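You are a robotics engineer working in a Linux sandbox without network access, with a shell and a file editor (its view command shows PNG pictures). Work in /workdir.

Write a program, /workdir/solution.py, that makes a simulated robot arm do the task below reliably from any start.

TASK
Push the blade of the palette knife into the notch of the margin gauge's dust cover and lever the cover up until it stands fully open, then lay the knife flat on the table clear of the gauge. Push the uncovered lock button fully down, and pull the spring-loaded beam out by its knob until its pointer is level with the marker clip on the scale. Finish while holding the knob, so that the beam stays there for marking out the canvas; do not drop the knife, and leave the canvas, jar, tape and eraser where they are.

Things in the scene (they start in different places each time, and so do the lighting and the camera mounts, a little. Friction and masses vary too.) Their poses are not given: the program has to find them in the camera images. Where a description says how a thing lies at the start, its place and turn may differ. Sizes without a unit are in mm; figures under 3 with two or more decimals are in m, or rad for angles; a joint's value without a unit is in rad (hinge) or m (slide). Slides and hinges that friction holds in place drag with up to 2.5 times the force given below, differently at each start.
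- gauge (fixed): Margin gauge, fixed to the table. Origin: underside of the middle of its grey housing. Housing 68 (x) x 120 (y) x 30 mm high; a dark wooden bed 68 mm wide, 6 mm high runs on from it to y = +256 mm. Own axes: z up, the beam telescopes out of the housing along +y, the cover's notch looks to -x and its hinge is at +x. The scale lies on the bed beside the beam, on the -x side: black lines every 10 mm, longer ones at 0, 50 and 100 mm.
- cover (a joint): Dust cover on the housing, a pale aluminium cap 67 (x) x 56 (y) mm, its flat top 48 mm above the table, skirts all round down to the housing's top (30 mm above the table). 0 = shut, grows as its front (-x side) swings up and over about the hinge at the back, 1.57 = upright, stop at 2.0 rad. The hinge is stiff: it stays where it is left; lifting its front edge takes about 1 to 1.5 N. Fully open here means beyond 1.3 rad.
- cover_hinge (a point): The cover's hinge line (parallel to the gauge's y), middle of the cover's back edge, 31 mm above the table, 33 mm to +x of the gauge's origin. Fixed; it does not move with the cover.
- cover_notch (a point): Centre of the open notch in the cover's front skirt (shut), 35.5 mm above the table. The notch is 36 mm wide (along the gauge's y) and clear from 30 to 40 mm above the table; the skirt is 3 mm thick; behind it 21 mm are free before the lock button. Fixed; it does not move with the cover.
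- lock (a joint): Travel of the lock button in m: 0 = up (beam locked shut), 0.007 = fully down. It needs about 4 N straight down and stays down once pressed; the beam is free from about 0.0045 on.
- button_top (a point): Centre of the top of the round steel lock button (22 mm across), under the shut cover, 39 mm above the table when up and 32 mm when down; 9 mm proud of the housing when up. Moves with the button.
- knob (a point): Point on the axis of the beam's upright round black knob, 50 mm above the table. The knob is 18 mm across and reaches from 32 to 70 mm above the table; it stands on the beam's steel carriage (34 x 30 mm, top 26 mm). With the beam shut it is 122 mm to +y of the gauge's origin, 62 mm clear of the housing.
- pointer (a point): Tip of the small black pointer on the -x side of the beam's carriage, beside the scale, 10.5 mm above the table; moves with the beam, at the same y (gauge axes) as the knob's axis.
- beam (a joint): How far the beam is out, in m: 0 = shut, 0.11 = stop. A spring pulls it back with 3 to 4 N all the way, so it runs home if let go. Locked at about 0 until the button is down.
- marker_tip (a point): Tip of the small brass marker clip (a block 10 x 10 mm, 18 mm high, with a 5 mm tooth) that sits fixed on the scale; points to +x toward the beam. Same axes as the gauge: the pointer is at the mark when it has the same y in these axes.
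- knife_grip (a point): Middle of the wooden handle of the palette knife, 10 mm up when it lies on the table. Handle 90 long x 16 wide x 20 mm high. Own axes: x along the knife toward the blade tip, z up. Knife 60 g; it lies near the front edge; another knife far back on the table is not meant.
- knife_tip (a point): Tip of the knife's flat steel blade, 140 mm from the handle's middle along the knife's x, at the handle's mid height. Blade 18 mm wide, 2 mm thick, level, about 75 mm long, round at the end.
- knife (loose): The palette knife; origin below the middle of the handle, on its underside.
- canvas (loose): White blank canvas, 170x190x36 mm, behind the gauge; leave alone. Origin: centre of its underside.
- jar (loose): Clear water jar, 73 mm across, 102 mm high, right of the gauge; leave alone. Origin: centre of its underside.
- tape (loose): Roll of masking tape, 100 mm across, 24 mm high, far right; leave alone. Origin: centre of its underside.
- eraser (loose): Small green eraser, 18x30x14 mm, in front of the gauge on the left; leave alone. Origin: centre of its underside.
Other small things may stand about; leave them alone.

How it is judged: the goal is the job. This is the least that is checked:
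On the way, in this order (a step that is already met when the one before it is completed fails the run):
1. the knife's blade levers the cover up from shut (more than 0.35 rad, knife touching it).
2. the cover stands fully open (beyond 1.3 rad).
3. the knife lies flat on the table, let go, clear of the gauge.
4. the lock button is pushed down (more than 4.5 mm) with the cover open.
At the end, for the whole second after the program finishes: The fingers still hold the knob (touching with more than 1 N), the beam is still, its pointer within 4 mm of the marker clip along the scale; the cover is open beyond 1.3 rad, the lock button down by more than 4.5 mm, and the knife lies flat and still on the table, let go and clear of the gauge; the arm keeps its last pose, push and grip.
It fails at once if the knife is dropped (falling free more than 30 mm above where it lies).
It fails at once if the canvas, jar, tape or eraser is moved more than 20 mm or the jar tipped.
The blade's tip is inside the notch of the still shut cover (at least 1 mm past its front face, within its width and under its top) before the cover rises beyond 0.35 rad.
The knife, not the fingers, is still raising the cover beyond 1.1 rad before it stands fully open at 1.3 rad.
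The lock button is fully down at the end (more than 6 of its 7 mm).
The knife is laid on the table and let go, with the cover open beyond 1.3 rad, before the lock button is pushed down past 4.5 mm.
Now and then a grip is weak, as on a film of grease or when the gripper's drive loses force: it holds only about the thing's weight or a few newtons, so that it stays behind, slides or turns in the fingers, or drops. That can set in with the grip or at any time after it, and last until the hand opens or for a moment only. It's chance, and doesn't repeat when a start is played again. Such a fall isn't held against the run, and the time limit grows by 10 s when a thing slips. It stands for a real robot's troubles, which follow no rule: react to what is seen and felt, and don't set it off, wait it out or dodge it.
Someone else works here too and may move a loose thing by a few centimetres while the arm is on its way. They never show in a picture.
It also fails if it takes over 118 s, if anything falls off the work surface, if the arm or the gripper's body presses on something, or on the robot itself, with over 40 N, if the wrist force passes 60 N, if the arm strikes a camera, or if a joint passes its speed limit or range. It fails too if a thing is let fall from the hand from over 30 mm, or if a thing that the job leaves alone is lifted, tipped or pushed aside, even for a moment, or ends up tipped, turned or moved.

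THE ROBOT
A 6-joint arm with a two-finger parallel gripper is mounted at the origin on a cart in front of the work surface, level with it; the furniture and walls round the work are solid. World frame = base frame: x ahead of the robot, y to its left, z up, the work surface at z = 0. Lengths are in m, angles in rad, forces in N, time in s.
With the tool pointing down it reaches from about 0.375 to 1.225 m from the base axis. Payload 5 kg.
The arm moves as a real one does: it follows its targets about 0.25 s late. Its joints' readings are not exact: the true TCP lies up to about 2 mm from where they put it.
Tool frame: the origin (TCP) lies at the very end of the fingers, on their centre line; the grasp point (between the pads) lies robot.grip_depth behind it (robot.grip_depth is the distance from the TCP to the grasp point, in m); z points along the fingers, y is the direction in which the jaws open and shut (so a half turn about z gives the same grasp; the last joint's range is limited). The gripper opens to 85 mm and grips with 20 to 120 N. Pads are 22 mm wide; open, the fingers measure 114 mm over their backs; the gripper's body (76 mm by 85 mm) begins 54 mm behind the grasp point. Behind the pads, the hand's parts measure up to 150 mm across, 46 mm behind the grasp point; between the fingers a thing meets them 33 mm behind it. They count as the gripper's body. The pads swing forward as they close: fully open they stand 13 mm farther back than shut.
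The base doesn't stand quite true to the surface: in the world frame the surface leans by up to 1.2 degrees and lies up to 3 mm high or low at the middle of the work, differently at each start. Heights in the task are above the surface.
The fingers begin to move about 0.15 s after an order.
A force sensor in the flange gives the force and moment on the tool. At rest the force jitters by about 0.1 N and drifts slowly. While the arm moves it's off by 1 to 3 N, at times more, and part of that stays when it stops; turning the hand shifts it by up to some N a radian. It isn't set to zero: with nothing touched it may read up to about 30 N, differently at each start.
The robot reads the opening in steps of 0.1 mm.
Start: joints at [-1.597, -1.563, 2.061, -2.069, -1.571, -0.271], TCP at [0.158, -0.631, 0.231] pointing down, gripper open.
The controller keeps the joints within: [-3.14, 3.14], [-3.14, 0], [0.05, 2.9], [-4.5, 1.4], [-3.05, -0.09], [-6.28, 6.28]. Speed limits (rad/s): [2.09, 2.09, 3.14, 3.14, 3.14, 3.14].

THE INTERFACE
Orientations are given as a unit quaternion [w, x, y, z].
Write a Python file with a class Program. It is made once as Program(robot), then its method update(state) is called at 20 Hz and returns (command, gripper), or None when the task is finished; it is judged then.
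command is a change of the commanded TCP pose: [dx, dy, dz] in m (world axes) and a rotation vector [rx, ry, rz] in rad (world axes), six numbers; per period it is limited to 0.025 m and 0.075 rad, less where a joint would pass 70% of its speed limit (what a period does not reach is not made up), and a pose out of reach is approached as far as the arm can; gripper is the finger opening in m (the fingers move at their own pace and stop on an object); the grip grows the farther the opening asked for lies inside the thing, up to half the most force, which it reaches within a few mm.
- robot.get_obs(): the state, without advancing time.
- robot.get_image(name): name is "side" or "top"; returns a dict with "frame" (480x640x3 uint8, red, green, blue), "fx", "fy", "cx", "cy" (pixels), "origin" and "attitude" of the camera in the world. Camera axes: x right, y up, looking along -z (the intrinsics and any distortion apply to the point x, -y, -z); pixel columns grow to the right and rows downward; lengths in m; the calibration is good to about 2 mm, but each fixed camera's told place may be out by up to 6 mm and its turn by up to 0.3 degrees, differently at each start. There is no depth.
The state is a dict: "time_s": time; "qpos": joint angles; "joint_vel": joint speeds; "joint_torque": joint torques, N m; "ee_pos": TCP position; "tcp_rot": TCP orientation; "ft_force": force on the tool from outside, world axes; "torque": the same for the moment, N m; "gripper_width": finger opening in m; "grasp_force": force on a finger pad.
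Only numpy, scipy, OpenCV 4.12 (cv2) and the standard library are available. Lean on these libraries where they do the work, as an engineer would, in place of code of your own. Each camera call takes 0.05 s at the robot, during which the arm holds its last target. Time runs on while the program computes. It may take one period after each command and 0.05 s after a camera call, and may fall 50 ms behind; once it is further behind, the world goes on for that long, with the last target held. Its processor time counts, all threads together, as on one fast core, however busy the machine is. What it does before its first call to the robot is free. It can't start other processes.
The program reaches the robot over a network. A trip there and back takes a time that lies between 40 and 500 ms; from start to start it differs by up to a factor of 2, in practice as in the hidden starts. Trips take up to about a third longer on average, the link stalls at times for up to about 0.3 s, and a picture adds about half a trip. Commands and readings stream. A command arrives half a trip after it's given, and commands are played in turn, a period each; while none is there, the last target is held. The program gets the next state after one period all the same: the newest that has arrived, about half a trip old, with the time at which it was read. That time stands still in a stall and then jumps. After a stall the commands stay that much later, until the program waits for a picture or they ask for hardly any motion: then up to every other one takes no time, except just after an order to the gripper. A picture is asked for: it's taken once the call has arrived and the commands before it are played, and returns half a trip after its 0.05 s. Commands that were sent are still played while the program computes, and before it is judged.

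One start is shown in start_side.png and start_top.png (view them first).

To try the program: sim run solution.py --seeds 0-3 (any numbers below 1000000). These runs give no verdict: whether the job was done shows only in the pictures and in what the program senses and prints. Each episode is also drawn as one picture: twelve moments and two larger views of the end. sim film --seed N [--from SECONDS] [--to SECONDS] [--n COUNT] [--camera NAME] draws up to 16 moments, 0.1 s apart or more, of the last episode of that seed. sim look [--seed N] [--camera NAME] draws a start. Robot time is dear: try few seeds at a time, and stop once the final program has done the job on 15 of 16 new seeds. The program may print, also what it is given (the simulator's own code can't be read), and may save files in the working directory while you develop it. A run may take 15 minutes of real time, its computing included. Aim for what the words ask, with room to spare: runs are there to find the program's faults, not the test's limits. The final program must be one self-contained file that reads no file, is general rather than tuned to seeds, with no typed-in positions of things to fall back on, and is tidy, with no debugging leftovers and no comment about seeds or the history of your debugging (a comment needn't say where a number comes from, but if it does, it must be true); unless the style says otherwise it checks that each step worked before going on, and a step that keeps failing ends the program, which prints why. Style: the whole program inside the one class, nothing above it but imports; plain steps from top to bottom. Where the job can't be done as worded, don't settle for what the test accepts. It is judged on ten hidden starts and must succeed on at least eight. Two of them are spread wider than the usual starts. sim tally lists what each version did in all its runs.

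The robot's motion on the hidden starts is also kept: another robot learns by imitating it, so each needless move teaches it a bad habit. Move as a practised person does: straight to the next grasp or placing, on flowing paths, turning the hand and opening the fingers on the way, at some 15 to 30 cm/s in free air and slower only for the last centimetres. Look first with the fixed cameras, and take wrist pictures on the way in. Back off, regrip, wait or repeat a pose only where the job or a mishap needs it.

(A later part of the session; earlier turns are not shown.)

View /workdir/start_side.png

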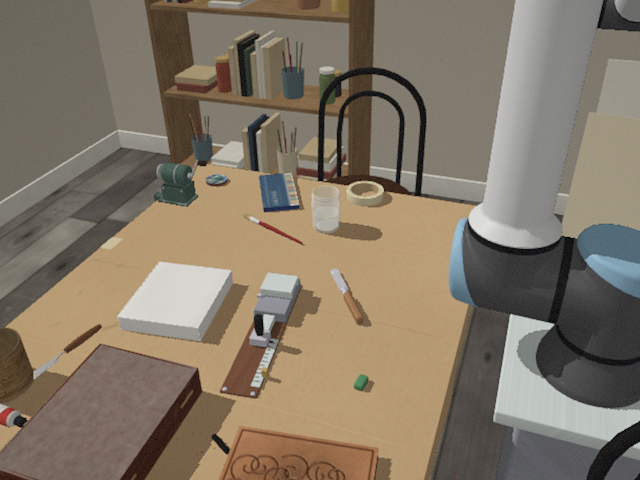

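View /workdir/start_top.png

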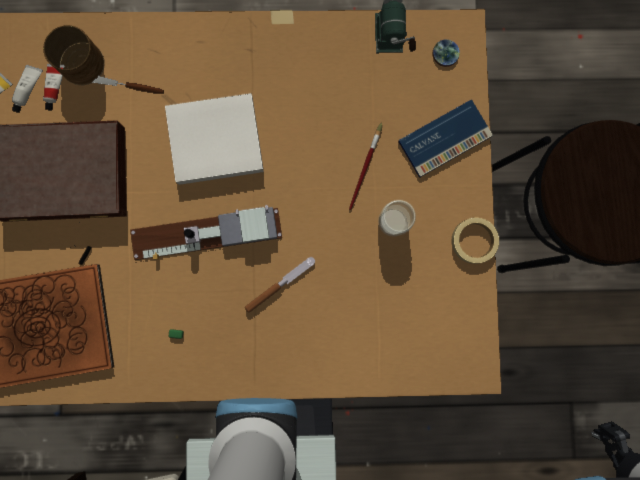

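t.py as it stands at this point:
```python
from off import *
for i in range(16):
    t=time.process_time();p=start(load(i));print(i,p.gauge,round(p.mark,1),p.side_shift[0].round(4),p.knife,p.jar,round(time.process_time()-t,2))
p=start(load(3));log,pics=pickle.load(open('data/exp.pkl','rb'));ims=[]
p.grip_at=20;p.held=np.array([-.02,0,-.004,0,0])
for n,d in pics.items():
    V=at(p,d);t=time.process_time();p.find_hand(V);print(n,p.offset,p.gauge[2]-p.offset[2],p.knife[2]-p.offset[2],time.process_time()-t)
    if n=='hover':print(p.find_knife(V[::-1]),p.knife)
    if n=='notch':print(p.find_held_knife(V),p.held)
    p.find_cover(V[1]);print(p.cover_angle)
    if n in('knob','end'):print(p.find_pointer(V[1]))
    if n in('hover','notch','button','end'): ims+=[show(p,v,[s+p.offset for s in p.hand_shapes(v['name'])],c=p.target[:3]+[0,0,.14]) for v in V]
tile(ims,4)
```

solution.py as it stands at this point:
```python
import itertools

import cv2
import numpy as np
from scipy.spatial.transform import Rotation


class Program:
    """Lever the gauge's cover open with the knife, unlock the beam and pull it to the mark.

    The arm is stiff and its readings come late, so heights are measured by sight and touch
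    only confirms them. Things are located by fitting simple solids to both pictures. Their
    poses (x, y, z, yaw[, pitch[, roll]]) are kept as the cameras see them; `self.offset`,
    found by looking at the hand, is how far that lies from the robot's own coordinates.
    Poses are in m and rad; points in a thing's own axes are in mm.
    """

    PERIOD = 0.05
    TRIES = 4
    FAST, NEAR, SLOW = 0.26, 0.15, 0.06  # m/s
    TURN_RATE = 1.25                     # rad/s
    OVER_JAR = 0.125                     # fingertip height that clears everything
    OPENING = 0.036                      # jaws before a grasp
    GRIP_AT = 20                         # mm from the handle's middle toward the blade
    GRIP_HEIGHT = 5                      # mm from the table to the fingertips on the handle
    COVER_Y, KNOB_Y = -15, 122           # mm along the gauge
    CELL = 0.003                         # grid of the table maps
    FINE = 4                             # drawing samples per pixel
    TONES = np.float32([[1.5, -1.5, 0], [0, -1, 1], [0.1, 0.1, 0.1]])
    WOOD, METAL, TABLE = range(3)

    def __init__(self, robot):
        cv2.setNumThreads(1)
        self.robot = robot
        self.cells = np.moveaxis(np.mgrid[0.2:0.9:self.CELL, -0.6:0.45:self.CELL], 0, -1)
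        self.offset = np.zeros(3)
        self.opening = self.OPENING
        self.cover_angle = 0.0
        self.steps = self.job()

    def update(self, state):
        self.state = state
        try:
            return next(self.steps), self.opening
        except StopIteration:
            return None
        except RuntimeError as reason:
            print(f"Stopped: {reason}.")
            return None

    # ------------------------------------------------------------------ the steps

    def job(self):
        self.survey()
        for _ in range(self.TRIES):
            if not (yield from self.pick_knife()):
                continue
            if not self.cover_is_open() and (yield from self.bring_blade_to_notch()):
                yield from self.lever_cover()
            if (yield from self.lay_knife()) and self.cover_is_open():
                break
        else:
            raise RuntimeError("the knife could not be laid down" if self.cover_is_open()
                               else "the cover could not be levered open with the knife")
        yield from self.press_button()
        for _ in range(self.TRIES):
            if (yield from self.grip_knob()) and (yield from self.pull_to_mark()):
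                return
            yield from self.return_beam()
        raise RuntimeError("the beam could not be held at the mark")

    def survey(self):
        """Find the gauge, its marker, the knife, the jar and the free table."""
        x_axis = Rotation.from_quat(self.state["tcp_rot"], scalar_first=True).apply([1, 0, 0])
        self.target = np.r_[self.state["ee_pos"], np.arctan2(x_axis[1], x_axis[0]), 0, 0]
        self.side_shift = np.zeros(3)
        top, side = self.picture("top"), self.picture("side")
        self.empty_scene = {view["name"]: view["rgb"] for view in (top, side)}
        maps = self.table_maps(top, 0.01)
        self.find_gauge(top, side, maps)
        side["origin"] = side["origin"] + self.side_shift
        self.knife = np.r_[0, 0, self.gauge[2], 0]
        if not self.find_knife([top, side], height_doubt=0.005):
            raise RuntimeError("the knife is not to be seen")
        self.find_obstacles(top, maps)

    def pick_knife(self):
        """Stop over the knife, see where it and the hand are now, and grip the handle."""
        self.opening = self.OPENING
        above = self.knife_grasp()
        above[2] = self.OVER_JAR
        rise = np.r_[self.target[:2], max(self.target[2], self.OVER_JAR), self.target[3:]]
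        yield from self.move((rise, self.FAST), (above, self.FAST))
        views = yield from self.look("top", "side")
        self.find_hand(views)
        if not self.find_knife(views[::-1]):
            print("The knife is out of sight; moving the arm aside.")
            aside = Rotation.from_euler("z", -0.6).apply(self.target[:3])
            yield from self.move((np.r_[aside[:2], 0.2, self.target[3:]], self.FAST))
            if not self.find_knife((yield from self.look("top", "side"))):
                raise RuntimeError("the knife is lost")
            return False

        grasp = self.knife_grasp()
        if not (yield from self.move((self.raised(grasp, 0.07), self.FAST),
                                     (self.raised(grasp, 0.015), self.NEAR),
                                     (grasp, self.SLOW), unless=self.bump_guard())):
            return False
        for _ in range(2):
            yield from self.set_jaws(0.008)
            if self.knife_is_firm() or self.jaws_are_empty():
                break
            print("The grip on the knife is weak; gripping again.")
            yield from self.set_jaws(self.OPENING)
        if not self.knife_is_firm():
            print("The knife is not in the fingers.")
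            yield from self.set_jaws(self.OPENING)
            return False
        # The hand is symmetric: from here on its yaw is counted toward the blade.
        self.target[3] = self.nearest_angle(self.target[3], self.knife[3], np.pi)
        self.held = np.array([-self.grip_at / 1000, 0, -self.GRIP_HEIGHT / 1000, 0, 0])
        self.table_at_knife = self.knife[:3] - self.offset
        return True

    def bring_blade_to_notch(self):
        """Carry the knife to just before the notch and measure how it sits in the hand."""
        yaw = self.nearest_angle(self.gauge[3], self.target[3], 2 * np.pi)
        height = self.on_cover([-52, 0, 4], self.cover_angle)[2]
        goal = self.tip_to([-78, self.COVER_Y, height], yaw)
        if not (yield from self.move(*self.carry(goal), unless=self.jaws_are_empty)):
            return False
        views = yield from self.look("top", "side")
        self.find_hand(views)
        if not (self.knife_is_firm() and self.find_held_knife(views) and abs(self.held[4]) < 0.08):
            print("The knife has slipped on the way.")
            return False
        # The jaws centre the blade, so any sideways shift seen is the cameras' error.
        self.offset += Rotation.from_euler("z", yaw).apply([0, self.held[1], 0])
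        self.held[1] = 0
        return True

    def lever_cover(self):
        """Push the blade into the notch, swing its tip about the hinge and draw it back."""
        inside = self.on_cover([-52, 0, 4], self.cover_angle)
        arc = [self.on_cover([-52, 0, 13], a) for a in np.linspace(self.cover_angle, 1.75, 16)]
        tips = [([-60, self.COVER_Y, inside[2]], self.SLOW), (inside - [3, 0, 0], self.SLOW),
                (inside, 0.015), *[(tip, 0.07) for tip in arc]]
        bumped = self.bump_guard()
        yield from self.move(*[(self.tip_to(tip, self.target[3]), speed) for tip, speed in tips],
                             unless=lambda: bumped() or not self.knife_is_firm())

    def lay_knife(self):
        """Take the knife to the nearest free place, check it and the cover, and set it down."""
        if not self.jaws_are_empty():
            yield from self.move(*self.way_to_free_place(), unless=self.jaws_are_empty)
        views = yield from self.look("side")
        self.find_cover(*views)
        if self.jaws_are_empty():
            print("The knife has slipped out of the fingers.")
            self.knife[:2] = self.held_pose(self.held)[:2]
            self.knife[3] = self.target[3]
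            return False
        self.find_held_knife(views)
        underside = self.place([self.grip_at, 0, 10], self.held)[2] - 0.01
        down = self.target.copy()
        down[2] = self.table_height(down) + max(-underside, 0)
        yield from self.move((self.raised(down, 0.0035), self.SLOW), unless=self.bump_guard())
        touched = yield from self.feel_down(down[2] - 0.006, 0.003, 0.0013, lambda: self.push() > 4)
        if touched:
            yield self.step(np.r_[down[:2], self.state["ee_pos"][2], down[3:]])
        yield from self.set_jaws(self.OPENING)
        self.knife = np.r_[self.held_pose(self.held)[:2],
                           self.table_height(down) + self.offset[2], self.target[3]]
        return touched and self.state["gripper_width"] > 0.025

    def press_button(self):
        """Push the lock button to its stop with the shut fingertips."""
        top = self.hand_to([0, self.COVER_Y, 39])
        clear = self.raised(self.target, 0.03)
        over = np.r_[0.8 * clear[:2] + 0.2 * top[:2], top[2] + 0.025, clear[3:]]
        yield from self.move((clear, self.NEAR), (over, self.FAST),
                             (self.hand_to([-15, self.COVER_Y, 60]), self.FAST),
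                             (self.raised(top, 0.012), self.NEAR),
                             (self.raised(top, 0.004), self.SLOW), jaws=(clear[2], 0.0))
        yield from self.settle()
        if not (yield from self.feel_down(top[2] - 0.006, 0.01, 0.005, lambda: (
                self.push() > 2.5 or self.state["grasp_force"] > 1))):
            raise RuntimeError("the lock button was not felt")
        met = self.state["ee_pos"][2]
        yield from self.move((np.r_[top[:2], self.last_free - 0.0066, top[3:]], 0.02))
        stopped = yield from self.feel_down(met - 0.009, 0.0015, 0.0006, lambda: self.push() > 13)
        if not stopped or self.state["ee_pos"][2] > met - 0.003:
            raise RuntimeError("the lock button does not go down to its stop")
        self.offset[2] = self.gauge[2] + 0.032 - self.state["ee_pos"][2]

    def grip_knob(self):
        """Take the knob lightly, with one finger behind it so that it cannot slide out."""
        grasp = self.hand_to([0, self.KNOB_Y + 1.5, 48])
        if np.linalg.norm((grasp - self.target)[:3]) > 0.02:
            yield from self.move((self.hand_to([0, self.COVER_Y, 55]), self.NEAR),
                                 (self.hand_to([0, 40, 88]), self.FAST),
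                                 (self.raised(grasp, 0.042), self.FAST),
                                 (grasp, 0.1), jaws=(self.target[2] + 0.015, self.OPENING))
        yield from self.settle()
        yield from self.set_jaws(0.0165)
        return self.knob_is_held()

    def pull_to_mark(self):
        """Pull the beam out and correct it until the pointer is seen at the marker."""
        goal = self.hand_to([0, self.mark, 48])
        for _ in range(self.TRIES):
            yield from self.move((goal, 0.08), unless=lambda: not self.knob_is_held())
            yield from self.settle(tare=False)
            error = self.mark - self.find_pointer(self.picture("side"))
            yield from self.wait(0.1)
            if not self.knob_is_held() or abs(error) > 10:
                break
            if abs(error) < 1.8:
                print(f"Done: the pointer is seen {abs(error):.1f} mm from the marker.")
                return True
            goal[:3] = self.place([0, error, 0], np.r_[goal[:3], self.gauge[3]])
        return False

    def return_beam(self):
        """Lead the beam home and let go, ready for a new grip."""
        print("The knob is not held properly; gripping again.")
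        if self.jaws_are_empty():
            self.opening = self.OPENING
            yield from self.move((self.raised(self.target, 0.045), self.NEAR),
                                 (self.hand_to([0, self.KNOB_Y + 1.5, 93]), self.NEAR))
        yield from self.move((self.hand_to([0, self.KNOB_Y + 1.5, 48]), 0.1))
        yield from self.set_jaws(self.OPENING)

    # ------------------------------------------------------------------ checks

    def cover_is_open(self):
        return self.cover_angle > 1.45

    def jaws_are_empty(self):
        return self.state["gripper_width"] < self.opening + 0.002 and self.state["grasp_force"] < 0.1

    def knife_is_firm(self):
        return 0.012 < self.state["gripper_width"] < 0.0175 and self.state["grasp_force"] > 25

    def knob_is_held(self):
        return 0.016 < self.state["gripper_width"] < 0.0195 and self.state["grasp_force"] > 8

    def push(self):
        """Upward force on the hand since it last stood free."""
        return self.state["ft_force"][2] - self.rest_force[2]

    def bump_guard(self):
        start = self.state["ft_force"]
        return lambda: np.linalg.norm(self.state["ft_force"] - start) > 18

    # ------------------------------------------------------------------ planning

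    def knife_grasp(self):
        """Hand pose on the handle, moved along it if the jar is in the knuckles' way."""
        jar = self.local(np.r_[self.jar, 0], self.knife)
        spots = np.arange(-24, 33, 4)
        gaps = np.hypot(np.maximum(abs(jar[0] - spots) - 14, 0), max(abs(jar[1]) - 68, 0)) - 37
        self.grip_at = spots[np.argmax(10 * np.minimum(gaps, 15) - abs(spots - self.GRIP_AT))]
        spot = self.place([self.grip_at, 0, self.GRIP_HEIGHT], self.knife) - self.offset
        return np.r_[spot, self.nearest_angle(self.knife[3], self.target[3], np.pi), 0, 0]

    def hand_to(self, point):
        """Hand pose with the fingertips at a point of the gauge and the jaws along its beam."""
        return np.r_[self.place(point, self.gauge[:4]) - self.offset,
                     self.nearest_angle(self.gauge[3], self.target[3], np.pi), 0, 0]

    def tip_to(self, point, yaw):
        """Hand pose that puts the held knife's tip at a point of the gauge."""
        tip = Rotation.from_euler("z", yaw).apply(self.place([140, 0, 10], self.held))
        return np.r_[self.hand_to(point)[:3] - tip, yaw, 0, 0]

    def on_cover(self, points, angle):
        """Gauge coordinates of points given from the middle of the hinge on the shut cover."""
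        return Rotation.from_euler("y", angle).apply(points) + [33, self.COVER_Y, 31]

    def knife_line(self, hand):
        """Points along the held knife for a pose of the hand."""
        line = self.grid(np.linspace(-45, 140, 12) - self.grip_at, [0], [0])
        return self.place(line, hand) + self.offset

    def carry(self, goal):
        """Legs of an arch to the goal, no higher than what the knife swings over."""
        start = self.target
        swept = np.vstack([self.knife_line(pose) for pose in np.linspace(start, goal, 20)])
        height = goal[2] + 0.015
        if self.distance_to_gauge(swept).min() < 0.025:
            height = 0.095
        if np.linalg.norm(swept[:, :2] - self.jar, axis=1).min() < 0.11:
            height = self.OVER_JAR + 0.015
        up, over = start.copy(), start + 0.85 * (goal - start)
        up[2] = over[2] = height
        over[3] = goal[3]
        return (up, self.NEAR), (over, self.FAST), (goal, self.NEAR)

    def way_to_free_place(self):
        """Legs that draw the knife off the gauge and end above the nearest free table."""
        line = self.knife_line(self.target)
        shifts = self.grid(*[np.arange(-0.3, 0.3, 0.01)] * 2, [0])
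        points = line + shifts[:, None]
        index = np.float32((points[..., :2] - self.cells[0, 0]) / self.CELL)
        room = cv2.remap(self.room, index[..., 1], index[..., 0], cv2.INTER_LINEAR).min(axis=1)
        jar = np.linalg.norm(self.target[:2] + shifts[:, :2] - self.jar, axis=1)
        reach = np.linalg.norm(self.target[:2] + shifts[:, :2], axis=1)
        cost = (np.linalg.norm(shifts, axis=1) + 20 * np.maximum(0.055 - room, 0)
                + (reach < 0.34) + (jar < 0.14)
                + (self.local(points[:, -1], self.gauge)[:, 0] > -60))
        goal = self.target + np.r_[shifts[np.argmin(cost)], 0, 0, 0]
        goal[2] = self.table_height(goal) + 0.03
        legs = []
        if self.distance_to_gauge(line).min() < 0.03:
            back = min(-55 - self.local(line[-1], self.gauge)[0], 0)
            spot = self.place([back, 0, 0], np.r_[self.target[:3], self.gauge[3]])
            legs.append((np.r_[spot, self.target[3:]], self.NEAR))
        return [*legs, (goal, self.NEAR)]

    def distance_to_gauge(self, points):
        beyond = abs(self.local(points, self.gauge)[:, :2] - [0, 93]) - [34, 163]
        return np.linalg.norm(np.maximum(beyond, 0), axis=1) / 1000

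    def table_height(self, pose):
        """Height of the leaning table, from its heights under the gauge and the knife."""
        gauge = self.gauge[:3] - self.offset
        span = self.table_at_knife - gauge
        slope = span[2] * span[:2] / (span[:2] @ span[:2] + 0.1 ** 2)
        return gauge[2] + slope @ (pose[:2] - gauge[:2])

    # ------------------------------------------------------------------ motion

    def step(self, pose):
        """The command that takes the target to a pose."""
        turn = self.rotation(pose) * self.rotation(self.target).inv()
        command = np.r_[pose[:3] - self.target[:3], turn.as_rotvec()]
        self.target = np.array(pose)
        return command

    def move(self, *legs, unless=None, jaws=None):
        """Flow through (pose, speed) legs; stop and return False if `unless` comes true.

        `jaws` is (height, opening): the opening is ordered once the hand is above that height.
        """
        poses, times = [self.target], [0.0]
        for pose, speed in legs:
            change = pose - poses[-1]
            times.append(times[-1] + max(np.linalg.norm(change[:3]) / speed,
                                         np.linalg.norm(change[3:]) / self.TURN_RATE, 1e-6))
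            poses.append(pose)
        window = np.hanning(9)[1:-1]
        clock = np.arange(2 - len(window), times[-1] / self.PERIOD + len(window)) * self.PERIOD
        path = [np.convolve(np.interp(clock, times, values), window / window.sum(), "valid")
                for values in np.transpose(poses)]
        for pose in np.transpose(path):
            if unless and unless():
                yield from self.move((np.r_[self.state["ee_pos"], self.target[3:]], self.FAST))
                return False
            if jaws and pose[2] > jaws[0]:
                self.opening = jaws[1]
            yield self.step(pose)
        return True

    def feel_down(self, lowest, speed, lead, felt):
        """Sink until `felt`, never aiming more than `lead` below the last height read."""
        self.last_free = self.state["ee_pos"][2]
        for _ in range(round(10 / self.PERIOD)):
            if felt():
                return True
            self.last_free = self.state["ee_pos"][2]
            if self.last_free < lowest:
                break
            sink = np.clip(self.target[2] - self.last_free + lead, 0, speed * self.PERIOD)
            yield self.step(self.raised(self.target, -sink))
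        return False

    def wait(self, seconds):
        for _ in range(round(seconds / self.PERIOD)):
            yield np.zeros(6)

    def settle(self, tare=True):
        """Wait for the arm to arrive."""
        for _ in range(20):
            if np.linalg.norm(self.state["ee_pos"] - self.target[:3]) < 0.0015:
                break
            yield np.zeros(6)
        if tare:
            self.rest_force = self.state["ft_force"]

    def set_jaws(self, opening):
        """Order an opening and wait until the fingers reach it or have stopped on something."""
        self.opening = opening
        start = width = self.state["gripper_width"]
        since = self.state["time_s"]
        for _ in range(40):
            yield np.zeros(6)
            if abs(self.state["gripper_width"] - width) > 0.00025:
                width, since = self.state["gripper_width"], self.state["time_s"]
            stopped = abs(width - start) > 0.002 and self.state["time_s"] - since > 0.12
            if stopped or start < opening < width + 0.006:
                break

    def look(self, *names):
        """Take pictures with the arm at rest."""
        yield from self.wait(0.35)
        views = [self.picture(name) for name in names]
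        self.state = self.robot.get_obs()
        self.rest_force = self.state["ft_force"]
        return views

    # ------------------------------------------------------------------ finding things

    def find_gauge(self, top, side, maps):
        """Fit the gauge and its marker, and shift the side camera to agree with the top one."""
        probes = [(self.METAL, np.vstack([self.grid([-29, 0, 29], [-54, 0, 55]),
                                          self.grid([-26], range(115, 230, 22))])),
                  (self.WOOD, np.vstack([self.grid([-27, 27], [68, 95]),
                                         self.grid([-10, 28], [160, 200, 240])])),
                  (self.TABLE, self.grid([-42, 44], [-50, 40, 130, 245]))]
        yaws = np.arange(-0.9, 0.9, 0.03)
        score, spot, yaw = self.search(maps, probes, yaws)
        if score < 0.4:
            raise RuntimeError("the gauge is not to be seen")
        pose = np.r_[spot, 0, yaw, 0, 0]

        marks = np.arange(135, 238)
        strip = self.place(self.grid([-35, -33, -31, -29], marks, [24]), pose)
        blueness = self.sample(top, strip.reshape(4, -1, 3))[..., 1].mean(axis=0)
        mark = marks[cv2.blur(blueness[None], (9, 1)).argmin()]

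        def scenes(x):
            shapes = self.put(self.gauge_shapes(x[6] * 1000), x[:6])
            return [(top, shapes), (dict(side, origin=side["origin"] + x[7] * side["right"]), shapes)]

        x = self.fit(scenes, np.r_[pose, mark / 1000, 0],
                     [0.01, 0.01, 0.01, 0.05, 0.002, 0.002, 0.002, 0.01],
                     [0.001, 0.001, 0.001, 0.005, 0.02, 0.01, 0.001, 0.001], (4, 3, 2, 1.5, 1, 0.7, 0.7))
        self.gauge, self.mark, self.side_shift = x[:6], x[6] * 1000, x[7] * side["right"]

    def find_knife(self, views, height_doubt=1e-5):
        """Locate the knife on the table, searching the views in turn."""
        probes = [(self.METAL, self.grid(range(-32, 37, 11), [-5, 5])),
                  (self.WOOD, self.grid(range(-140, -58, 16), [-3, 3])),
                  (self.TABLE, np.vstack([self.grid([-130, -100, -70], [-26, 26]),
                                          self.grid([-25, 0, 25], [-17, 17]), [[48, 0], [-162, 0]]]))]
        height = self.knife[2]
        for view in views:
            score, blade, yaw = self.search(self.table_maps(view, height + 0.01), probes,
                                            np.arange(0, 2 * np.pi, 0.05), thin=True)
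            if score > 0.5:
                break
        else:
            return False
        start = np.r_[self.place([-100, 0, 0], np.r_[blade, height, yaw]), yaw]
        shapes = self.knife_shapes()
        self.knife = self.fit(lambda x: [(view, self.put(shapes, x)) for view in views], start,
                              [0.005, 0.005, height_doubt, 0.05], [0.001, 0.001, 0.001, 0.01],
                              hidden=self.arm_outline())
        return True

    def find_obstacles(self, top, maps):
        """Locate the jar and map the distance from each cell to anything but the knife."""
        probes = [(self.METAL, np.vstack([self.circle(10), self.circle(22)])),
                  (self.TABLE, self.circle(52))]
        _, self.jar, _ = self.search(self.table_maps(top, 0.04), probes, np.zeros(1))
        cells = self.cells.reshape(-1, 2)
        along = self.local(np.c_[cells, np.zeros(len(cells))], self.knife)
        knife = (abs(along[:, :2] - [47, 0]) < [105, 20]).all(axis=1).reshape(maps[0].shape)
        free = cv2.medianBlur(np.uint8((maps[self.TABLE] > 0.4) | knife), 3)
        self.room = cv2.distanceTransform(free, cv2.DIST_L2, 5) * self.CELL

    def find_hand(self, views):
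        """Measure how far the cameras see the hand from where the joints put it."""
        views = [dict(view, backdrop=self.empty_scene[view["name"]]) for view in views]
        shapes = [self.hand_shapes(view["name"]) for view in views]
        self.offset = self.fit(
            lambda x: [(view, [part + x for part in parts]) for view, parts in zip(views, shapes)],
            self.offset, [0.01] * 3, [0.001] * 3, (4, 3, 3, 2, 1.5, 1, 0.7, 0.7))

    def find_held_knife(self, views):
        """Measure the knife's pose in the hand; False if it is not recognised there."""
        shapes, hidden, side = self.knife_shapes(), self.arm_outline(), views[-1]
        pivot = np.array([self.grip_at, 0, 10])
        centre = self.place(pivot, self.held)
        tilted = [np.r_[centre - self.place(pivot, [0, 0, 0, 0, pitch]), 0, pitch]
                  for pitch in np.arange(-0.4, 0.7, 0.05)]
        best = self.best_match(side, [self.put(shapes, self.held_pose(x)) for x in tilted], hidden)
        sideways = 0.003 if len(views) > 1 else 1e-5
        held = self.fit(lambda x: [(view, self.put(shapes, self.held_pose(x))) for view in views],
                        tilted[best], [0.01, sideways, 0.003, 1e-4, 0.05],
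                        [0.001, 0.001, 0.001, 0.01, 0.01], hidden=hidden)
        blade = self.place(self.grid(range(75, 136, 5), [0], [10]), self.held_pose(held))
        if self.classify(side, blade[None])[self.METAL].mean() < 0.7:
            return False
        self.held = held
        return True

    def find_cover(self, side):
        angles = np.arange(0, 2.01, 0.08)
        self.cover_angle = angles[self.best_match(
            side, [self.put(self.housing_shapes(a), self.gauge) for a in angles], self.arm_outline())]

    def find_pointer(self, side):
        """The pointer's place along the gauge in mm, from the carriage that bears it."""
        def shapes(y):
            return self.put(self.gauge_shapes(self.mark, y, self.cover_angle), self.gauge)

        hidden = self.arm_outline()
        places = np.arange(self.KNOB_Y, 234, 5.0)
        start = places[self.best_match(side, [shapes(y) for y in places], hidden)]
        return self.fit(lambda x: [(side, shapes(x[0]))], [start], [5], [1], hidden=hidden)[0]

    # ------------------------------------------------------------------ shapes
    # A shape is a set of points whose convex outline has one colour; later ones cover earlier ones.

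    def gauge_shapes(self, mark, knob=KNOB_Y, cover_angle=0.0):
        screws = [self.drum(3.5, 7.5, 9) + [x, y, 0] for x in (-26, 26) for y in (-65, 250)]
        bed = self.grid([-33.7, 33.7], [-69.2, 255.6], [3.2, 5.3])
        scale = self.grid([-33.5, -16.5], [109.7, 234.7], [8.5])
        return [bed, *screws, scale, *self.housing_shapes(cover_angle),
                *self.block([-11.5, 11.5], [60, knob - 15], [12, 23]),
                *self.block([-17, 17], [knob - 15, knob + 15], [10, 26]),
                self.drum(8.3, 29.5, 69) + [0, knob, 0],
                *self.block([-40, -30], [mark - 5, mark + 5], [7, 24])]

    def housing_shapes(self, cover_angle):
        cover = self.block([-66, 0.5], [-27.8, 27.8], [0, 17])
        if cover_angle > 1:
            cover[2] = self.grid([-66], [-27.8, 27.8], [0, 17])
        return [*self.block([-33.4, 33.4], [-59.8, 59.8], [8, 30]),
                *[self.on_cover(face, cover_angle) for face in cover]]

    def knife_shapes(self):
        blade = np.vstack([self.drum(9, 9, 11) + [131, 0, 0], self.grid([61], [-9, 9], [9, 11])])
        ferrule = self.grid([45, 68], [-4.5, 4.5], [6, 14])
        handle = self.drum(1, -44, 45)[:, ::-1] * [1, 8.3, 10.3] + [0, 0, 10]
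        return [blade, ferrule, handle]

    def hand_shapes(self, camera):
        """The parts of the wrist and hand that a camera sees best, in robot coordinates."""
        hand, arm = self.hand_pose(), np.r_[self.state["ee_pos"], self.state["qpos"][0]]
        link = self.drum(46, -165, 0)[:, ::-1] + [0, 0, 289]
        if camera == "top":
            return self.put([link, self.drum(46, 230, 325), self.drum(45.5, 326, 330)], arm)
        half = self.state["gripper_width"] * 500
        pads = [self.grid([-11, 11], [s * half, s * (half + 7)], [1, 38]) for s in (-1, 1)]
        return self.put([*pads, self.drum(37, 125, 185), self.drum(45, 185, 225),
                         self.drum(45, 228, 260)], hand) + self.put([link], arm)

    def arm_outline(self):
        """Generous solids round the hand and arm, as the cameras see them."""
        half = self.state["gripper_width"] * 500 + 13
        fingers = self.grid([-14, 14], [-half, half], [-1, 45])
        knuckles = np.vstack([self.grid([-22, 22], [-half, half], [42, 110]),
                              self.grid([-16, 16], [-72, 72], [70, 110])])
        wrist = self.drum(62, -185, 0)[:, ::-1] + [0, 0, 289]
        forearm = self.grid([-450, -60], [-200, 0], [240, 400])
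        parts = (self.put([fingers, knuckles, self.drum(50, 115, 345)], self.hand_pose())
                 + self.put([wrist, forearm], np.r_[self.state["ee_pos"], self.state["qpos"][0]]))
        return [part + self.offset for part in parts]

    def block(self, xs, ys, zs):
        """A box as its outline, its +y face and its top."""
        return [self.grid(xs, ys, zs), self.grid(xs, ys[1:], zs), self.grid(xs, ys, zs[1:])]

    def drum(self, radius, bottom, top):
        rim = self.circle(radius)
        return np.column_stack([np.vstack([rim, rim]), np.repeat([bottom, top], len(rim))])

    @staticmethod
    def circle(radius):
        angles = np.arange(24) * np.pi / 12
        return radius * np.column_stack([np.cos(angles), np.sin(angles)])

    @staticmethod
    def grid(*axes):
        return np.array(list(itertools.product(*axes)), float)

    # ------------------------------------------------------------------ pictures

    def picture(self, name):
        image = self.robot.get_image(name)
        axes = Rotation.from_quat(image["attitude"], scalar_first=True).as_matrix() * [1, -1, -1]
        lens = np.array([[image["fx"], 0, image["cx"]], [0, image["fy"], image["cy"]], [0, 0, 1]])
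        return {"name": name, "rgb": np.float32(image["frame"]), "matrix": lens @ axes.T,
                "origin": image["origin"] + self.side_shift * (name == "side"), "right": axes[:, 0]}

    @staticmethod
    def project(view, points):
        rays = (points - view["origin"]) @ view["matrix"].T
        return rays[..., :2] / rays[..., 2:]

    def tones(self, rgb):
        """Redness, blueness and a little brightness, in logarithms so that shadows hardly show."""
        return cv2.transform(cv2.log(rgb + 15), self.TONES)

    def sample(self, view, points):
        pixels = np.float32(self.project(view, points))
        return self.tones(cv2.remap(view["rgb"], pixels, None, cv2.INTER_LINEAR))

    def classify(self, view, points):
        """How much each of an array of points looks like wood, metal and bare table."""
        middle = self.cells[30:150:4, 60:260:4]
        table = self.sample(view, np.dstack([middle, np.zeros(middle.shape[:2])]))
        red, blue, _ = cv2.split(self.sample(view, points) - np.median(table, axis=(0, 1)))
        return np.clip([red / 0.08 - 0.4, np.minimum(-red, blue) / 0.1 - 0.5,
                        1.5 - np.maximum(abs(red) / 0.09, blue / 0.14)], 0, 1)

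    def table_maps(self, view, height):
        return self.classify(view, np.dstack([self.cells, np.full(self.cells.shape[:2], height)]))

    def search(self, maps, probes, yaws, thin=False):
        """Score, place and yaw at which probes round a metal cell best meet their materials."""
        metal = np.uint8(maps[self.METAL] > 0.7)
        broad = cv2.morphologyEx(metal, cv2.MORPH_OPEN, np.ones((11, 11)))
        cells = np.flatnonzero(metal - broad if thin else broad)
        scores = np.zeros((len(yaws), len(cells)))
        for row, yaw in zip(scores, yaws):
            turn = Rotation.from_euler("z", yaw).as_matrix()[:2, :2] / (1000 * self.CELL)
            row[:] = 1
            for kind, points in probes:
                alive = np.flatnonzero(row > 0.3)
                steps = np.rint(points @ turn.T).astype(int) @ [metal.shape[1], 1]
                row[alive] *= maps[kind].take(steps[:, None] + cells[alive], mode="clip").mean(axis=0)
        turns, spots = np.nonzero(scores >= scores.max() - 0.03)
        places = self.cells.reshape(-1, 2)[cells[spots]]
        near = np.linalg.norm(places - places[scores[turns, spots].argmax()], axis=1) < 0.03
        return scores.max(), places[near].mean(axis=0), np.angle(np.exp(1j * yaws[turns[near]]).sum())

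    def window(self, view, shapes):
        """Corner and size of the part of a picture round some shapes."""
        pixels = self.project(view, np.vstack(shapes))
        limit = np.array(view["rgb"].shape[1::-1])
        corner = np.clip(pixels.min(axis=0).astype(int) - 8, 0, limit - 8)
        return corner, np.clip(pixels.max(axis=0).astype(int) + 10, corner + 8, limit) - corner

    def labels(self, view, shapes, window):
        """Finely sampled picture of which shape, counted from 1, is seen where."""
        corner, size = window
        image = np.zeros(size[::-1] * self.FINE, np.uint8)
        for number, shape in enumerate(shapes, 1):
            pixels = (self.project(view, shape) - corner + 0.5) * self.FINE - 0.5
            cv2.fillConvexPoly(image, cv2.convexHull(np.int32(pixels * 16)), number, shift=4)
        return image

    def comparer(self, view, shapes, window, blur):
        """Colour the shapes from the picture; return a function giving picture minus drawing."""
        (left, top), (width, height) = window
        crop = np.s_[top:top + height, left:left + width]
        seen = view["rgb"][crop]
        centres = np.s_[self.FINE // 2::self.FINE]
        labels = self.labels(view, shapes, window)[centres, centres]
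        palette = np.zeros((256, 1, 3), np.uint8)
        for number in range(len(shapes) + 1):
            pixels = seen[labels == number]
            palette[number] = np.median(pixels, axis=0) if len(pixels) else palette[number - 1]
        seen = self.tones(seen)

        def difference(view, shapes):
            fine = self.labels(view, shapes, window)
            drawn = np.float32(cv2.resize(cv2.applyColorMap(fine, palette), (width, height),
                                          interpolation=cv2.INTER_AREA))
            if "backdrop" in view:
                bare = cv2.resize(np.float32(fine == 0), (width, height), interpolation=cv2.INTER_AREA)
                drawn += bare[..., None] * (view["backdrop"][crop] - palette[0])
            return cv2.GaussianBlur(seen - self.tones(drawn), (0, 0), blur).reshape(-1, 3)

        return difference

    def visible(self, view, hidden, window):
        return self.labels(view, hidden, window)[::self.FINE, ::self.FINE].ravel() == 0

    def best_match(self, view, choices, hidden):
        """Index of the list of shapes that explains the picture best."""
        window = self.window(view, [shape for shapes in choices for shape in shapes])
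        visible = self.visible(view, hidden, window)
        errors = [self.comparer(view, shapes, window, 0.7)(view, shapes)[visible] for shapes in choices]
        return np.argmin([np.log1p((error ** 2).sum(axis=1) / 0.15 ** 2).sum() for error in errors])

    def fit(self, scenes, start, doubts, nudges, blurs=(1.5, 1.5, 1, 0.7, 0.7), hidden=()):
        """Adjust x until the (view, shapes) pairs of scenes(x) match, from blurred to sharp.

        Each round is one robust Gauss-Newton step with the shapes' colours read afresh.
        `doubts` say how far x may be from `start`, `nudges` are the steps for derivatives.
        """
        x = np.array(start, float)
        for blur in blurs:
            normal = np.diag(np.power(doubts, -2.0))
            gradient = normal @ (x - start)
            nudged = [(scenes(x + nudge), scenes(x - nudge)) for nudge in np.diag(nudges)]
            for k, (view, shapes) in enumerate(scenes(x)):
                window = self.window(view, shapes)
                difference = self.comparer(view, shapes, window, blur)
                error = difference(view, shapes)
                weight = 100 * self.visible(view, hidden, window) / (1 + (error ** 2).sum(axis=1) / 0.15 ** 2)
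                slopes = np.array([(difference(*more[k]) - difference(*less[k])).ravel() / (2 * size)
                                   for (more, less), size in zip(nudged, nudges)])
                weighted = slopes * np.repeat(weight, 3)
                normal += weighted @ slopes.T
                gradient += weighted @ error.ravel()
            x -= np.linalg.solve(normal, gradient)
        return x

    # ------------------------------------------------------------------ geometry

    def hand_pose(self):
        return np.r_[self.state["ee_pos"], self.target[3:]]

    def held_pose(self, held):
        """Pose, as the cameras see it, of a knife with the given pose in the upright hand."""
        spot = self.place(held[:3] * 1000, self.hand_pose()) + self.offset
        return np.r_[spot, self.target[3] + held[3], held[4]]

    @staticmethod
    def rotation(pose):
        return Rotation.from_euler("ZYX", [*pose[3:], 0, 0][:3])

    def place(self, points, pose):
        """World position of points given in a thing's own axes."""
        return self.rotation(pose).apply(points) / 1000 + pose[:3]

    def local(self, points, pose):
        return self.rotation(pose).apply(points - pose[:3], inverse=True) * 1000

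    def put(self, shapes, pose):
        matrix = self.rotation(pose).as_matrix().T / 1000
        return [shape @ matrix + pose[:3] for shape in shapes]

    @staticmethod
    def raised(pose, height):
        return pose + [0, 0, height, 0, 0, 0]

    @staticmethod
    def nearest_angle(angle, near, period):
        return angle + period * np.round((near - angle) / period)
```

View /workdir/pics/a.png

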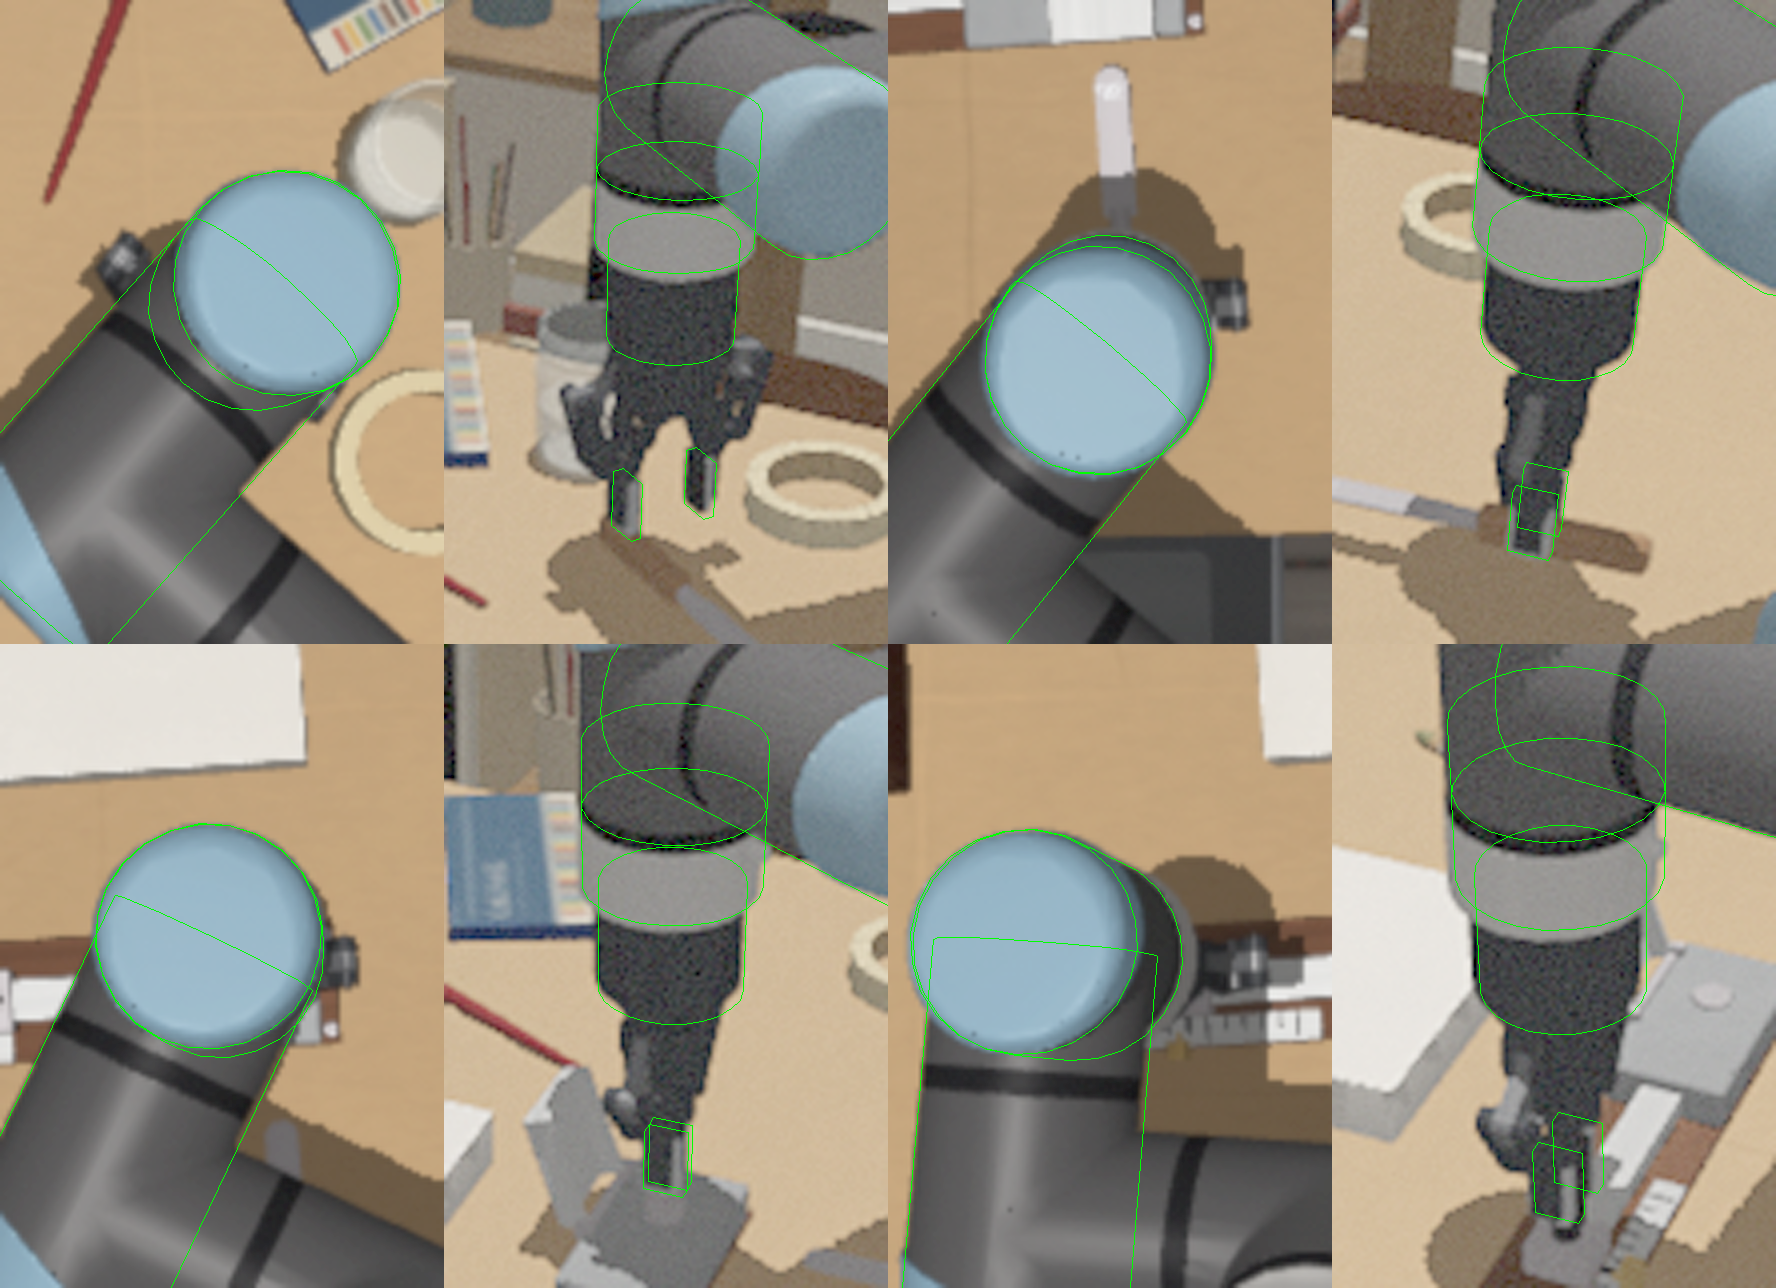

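```bash
cd /workdir; cat > ed.py <<'E'
def ed(*pairs):
    s=open('solution.py').read()
    for a,b in pairs:
        assert s.count(a)==1,(s.count(a),a)
        s=s.replace(a,b)
    open('solution.py','w').write(s)
E
python3 - <<'E'
from ed import ed
s=open('solution.py').read()
old=s[s.index('    def comparer('):s.index('    def fit(')]
new='''    def comparer(self, view, shapes, hidden, window, blur):
        """Colour the shapes from the picture; return a function giving picture minus drawing.

        A view may name a "backdrop" to draw on, or be "shaded", so that only hue counts.
        """
        (left, top), (width, height) = window
        crop = np.s_[top:top + height, left:left + width]
        centres = np.s_[self.FINE // 2::self.FINE, self.FINE // 2::self.FINE]
        labels = self.labels(view, shapes, window)[centres]
        visible = self.labels(view, hidden, window)[centres] == 0
        palette = np.zeros((256, 1, 3), np.uint8)
        for number in range(len(shapes) + 1):
            pixels = view["rgb"][crop][visible & (labels == number)]
            palette[number] = np.median(pixels, axis=0) if len(pixels) else palette[number - 1]
        shaded = view.get("shaded", False)
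        if shaded:
            lifted = palette + float(self.DARK)
            palette = np.uint8(np.maximum(200 * lifted / lifted.max(axis=2, keepdims=True) - self.DARK, 0))
        counts = np.float32(visible[..., None] * [1, 1, not shaded])
        seen = self.tones(view["rgb"][crop])

        def shrink(image):
            return np.float32(cv2.resize(image, (width, height), interpolation=cv2.INTER_AREA))

        def difference(view, shapes):
            fine = self.labels(view, shapes, window)
            drawn = shrink(cv2.applyColorMap(fine, palette))
            if "backdrop" in view:
                bare = shrink(cv2.compare(fine, 0, cv2.CMP_EQ))[..., None] / 255
                drawn += bare * (view["backdrop"][crop] - palette[0])
            return cv2.GaussianBlur(counts * (seen - self.tones(drawn)), (0, 0), blur).reshape(-1, 3)

        return difference

    def best_match(self, view, choices, hidden):
        """Index of the list of shapes that explains the picture best."""
        window = self.window(view, [shape for shapes in choices for shape in shapes])
        errors = [self.comparer(view, shapes, hidden, window, 0.7)(view, shapes) for shapes in choices]
        return np.argmin([np.log1p((error ** 2).sum(axis=1) / 0.15 ** 2).sum() for error in errors])

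'''
ed((old,new),("self.comparer(view, shapes, window, blur)","self.comparer(view, shapes, hidden, window, blur)"),
("100 * self.visible(view, hidden, window) /","100 /"),("rgb + 15","rgb + self.DARK"),
("    TONES =","    DARK = 15                            # grey level below which colours are mostly noise\n    TONES ="),
("        shapes = self.knife_shapes()\n","        shapes, views = self.knife_shapes(), [dict(view, shaded=True) for view in views]\n"),
("        shapes, hidden, side = self.knife","        views = [dict(view, shaded=True) for view in views]\n        shapes, hidden, side = self.knife"),
("        hidden = self.arm_outline()\n        places","        side, hidden = dict(side, shaded=True), self.arm_outline()\n        places"),
("""self.drum(37, 125, 185), self.drum(45, 185, 225),
                         self.drum(45, 228, 260)], hand) + self.put([link], arm)""","""self.drum(37, 130, 187), self.drum(46, 187, 227),
                         self.drum(45, 229, 262)], hand) + self.put([link], arm)"""))
E
OMP_NUM_THREADS=1 python3 t.py
cat > mk.sh <<'E'
sed 's/^class Program:/class Base:/' solution.py > dev.py
cat >> dev.py <<'F'
import pickle,time
class Spy:
    def __init__(s,r,p): s.r=r;s.p=p
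    def get_obs(s): return s.r.get_obs()
    def get_image(s,n):
        im=s.r.get_image(n);s.p.w(('pic',n,im,s.r.get_obs(),s.p.tag,s.p.snap()));return im
class Program(Base):
    def __init__(s,r):
        super().__init__(Spy(r,s));s.tag='survey';s.name='/workdir/data/r%d.pkl'%(time.time()*1e3%1e8);s.f=open(s.name,'wb');print(s.name)
    def w(s,x): pickle.dump(x,s.f);s.f.flush()
    def snap(s): return {k:np.array(getattr(s,k)) for k in('target','offset','gauge','knife','held','grip_at','cover_angle','mark') if hasattr(s,k)}
    def update(s,st):
        c=super().update(st);g=s.steps.gi_yieldfrom;t=g.__name__ if g else 'end'
        if t!=s.tag:
            m=lambda k:(np.array(getattr(s,k,0))*1000).round(1).tolist()
            print('%.1f'%st['time_s'],t,'z %.1f w %.1f gf %.0f'%(st['ee_pos'][2]*1e3,st['gripper_width']*1e3,st['grasp_force']),*{'pick_knife':('g',m('gauge'),'k',m('knife')),'bring_blade_to_notch':('off',m('offset'),'k',m('knife')),'lever_cover':('off',m('offset'),'held',m('held')),'press_button':('cover',s.cover_angle,'held',m('held')),'grip_knob':('off',m('offset'))}.get(t,()))
        s.tag=t;s.w(('st',t,st,s.target.copy()));return c
    def find_pointer(s,v):
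        y=super().find_pointer(v);print('  pointer %.1f mark %.1f'%(y,s.mark),'F',(s.state['ft_force']-s.rest_force).round(1));return y
F
E
sh mk.sh; sim run dev.py --seeds 0-3
```

```text
0 [ 0.6692 -0.0745  0.0043  0.2668  0.0135  0.0048] 186.4 0.0009 [ 0.5328 -0.0901  0.0086 -2.1196] [ 0.665 -0.285] 0.34
1 [ 0.574  -0.0783 -0.0093 -0.2939  0.0039  0.0038] 204.3 0.0056 [ 0.4639 -0.2292 -0.01   -2.5953] [ 0.6435 -0.3311] 0.36
2 [ 0.6786 -0.0963 -0.0084 -0.2475 -0.0007  0.0108] 197.7 -0.0022 [ 0.5081 -0.1845 -0.0083  1.071 ] [ 0.6737 -0.3063] 0.34
3 [ 0.5355 -0.0542 -0.0023  0.0482 -0.0071 -0.0051] 187.3 -0.0018 [ 0.5754 -0.2924 -0.0005  2.5007] [ 0.6624 -0.4079] 0.32
4 [ 0.5208  0.0552  0.0009 -0.1314  0.0021  0.0105] 185.0 0.0003 [ 0.4637 -0.2303 -0.002   0.4611] [ 0.6545 -0.333 ] 0.36
5 [ 0.62   -0.0252 -0.0016 -0.2555  0.0087 -0.0078] 184.8 -0.0033 [ 0.4951 -0.1822  0.0047 -2.2721] [ 0.6506 -0.2974] 0.36
6 [ 0.6861  0.0012 -0.0009 -0.0744  0.0067  0.0009] 194.6 -0.0022 [ 0.4793 -0.2024  0.0003  0.4525] [ 0.5972 -0.3202] 0.34
7 [ 0.623  -0.012   0.0005 -0.1646 -0.0045  0.0116] 202.7 -0.0007 [ 0.3794 -0.188  -0.0051 -1.7443] [ 0.6736 -0.2952] 0.36
8 [ 0.542   0.0155 -0.0151  0.1657  0.0145 -0.0055] 204.4 0.005 [ 0.4871 -0.1885 -0.0154 -1.2051] [ 0.6343 -0.3148] 0.34
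9 [ 0.5654 -0.0042  0.0059  0.1714  0.0077 -0.0036] 185.8 0.0027 [ 0.552  -0.2973  0.0099 -2.0725] [ 0.6305 -0.312 ] 0.34
10 [ 0.6832 -0.0499 -0.0071 -0.2122  0.0058  0.0003] 176.9 -0.0011 [ 0.4882 -0.1382 -0.0037  0.8755] [ 0.6356 -0.3283] 0.36
11 [ 0.5678 -0.0261  0.0017 -0.2839  0.0026 -0.0088] 203.9 -0.0152 [ 0.5195 -0.2427  0.0052 -1.3313] [ 0.6212 -0.291 ] 0.42
12 [ 0.6853 -0.0612 -0.0022 -0.1447  0.0072  0.0001] 205.2 0.0079 [ 0.4468 -0.1437  0.0013 -1.3626] [ 0.6707 -0.314 ] 0.37
13 [ 0.5408 -0.0701  0.0007 -0.1958 -0.0061 -0.0123] 179.8 -0.0001 [ 0.4173 -0.2533  0.0041  0.3254] [ 0.6889 -0.2921] 0.38
14 [ 0.6783 -0.033   0.0029  0.2203  0.0017 -0.0055] 191.1 -0.0035 [ 0.5828 -0.0586  0.0045 -1.9716] [ 0.6316 -0.2785] 0.37
15 [ 0.5421 -0.08   -0.0059 -0.2733  0.003   0.0129] 177.4 0.0032 [ 0.3785 -0.1974 -0.0053  1.1242] [ 0.6455 -0.3465] 0.43
hover [-0.0016 -0.0018  0.0047] -0.006969033060675282 -0.005175170469285049 0.1973705059999995
True [ 0.575  -0.2923 -0.0005  2.4982]
0.0
down [-0.0016 -0.0015  0.0052] -0.007475383958313354 -0.005681588722478409 0.19047179399999958
0.0
notch [-0.001  -0.003   0.0029] -0.005121350608926831 -0.0033275553730918858 0.2437281640000002
True [-0.0134 -0.0008 -0.0046  0.      0.0065]
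0.0
in [-0.0005 -0.004   0.0027] -0.004975394920275065 -0.0031815996844401194 0.2346856699999993
0.0
up [-0.0021 -0.0031  0.0027] -0.004942743606776058 -0.003148948370941112 0.24218315200000085
1.84
button [-0.0018 -0.0033  0.0024] -0.004679713633391726 -0.0028859183975567804 0.23156839900000037
1.84
knob [-0.0012 -0.0041  0.0019] -0.004128529981205579 -0.0023347347453706335 0.25183973600000087
0.88
122.9268588444834
end [-0.0019 -0.0056  0.0023] -0.004528564105362676 -0.002734768869527731 0.24994271499999954
1.28
197.48204724788022
seed 0: ran (32.78 s, 1.15 s of it while the program computed)
  peaks (forces smoothed over 0.04 s; joint_speed as a share of its limit): {'wrist_N': 41.55, 'joint_speed': 0.37}
  printed:
    /workdir/data/r16829126.pkl
    0.0 pick_knife z 231.3 w 85.4 gf 0 g [574.0, -78.3, -9.3, -293.9, 3.9, 3.8] k [463.9, -229.2, -10.0, -2595.3]
    7.4 bring_blade_to_notch z 2.7 w 14.6 gf 61 off [0.9, -0.8, -6.6] k [465.8, -228.1, -10.0, -2596.5]
    10.5 lever_cover z 33.2 w 14.6 gf 58 off [3.2, 2.3, -10.5] held [-10.7, 0.0, -2.2, 0.0, 10.5]
    14.7 lay_knife z 76.7 w 14.6 gf 59
    19.4 press_button z 5.2 w 34.9 gf 0 cover 1.68 held [-9.7, 0.0, -1.8, 0.0, 8.9]
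    25.2 grip_knob z 34.5 w 0.0 gf 6 off [3.2, 2.3, -11.8]
    28.3 pull_to_mark z 50.6 w 17.1 gf 27
      pointer 206.1 mark 204.3 F [-15.4  -0.2  26.6]
    Done: the pointer is seen 1.7 mm from the marker.
    31.2 end z 51.2 w 17.1 gf 29
seed 1: ran (35.93 s, 1.05 s of it while the program computed)
  peaks (forces smoothed over 0.04 s; joint_speed as a share of its limit): {'wrist_N': 39.86, 'joint_speed': 0.41}
  printed:
    /workdir/data/r16829239.pkl
    0.0 pick_knife z 231.3 w 85.4 gf 0 g [669.2, -74.5, 4.3, 266.8, 13.5, 4.8] k [532.8, -90.1, 8.6, -2119.6]
    7.6 bring_blade_to_notch z 11.7 w 14.0 gf 62 off [-6.2, 4.4, 3.2] k [532.2, -89.6, 8.6, -2112.0]
    11.8 lever_cover z 50.7 w 14.0 gf 59 off [-4.2, 8.6, 5.7] held [-12.4, 0.0, -9.7, -0.0, -15.7]
    15.8 lay_knife z 78.5 w 14.0 gf 59
    22.4 press_button z 13.8 w 35.9 gf 0 cover 1.6 held [-11.2, -0.0, -9.1, -0.0, -17.7]
    28.8 grip_knob z 29.8 w 0.0 gf 7 off [-4.2, 8.6, 6.5]
    31.8 pull_to_mark z 45.9 w 17.1 gf 26
      pointer 184.7 mark 186.4 F [-5.9 -5.1  8.1]
    Done: the pointer is seen 1.6 mm from the marker.
    34.3 end z 46.0 w 17.1 gf 26
seed 2: ran (35.73 s, 1.24 s of it while the program computed)
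  peaks (forces smoothed over 0.04 s; joint_speed as a share of its limit): {'wrist_N': 30.38, 'joint_speed': 0.43}; upsets: ['knife was moved 19 mm at 3.8 s']
  printed:
    /workdir/data/r16829153.pkl
    0.0 pick_knife z 231.3 w 85.4 gf 0 g [678.6, -96.3, -8.4, -247.5, -0.7, 10.8] k [508.1, -184.5, -8.3, 1071.0]
    7.5 bring_blade_to_notch z 2.7 w 14.5 gf 61 off [1.3, -0.3, -5.1] k [524.3, -192.2, -8.3, 1062.1]
    9.6 lever_cover z 36.5 w 14.5 gf 58 off [4.6, 2.6, -7.8] held [-21.6, 0.0, -6.8, 0.0, -20.0]
    13.9 lay_knife z 74.7 w 14.5 gf 59
    19.8 press_button z 4.4 w 32.7 gf 0 cover 1.68 held [-21.4, 0.0, -5.9, 0.0, -18.7]
    26.8 grip_knob z 31.4 w 0.0 gf 6 off [4.6, 2.6, -7.8]
    29.7 pull_to_mark z 47.6 w 17.1 gf 27
      pointer 200.1 mark 197.7 F [-15.8  -1.6  25.6]
      pointer 197.9 mark 197.7 F [-15.1  -0.8  24.4]
    Done: the pointer is seen 0.2 mm from the marker.
    34.1 end z 48.3 w 17.1 gf 29
seed 3: ran (33.67 s, 1.08 s of it while the program computed)
  peaks (forces smoothed over 0.04 s; joint_speed as a share of its limit): {'wrist_N': 35.79, 'joint_speed': 0.39}; upsets: ['knife was moved 25 mm at 2.9 s']
  printed:
    /workdir/data/r16829226.pkl
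    0.0 pick_knife z 231.3 w 85.4 gf 0 g [535.5, -54.2, -2.3, 48.2, -7.1, -5.1] k [575.4, -292.4, -0.5, 2500.7]
    6.7 bring_blade_to_notch z 1.6 w 14.5 gf 61 off [-3.3, -3.2, 4.2] k [566.2, -274.5, -0.5, 2492.7]
    10.4 lever_cover z 35.2 w 14.5 gf 59 off [-0.9, -4.5, 2.1] held [-8.8, 0.0, -6.2, 0.0, 4.1]
    14.4 lay_knife z 75.7 w 14.5 gf 59
    21.5 press_button z -1.1 w 30.2 gf 0 cover 1.68 held [-8.8, 0.0, -5.5, 0.0, 6.5]
    27.0 grip_knob z 28.7 w 0.0 gf 7 off [-0.9, -4.5, 1.0]
    29.8 pull_to_mark z 44.9 w 17.1 gf 26
      pointer 187.6 mark 187.3 F [-7.3 -3.6 13.7]
    Done: the pointer is seen 0.3 mm from the marker.
    32.1 end z 45.1 w 17.1 gf 27
seed 0 drawn, picture: /workdir/pics/film_22_0.png
seed 1 drawn, picture: /workdir/pics/film_22_1.png
seed 2 drawn, picture: /workdir/pics/film_22_2.png
seed 3 drawn, picture: /workdir/pics/film_22_3.png
4 run
```

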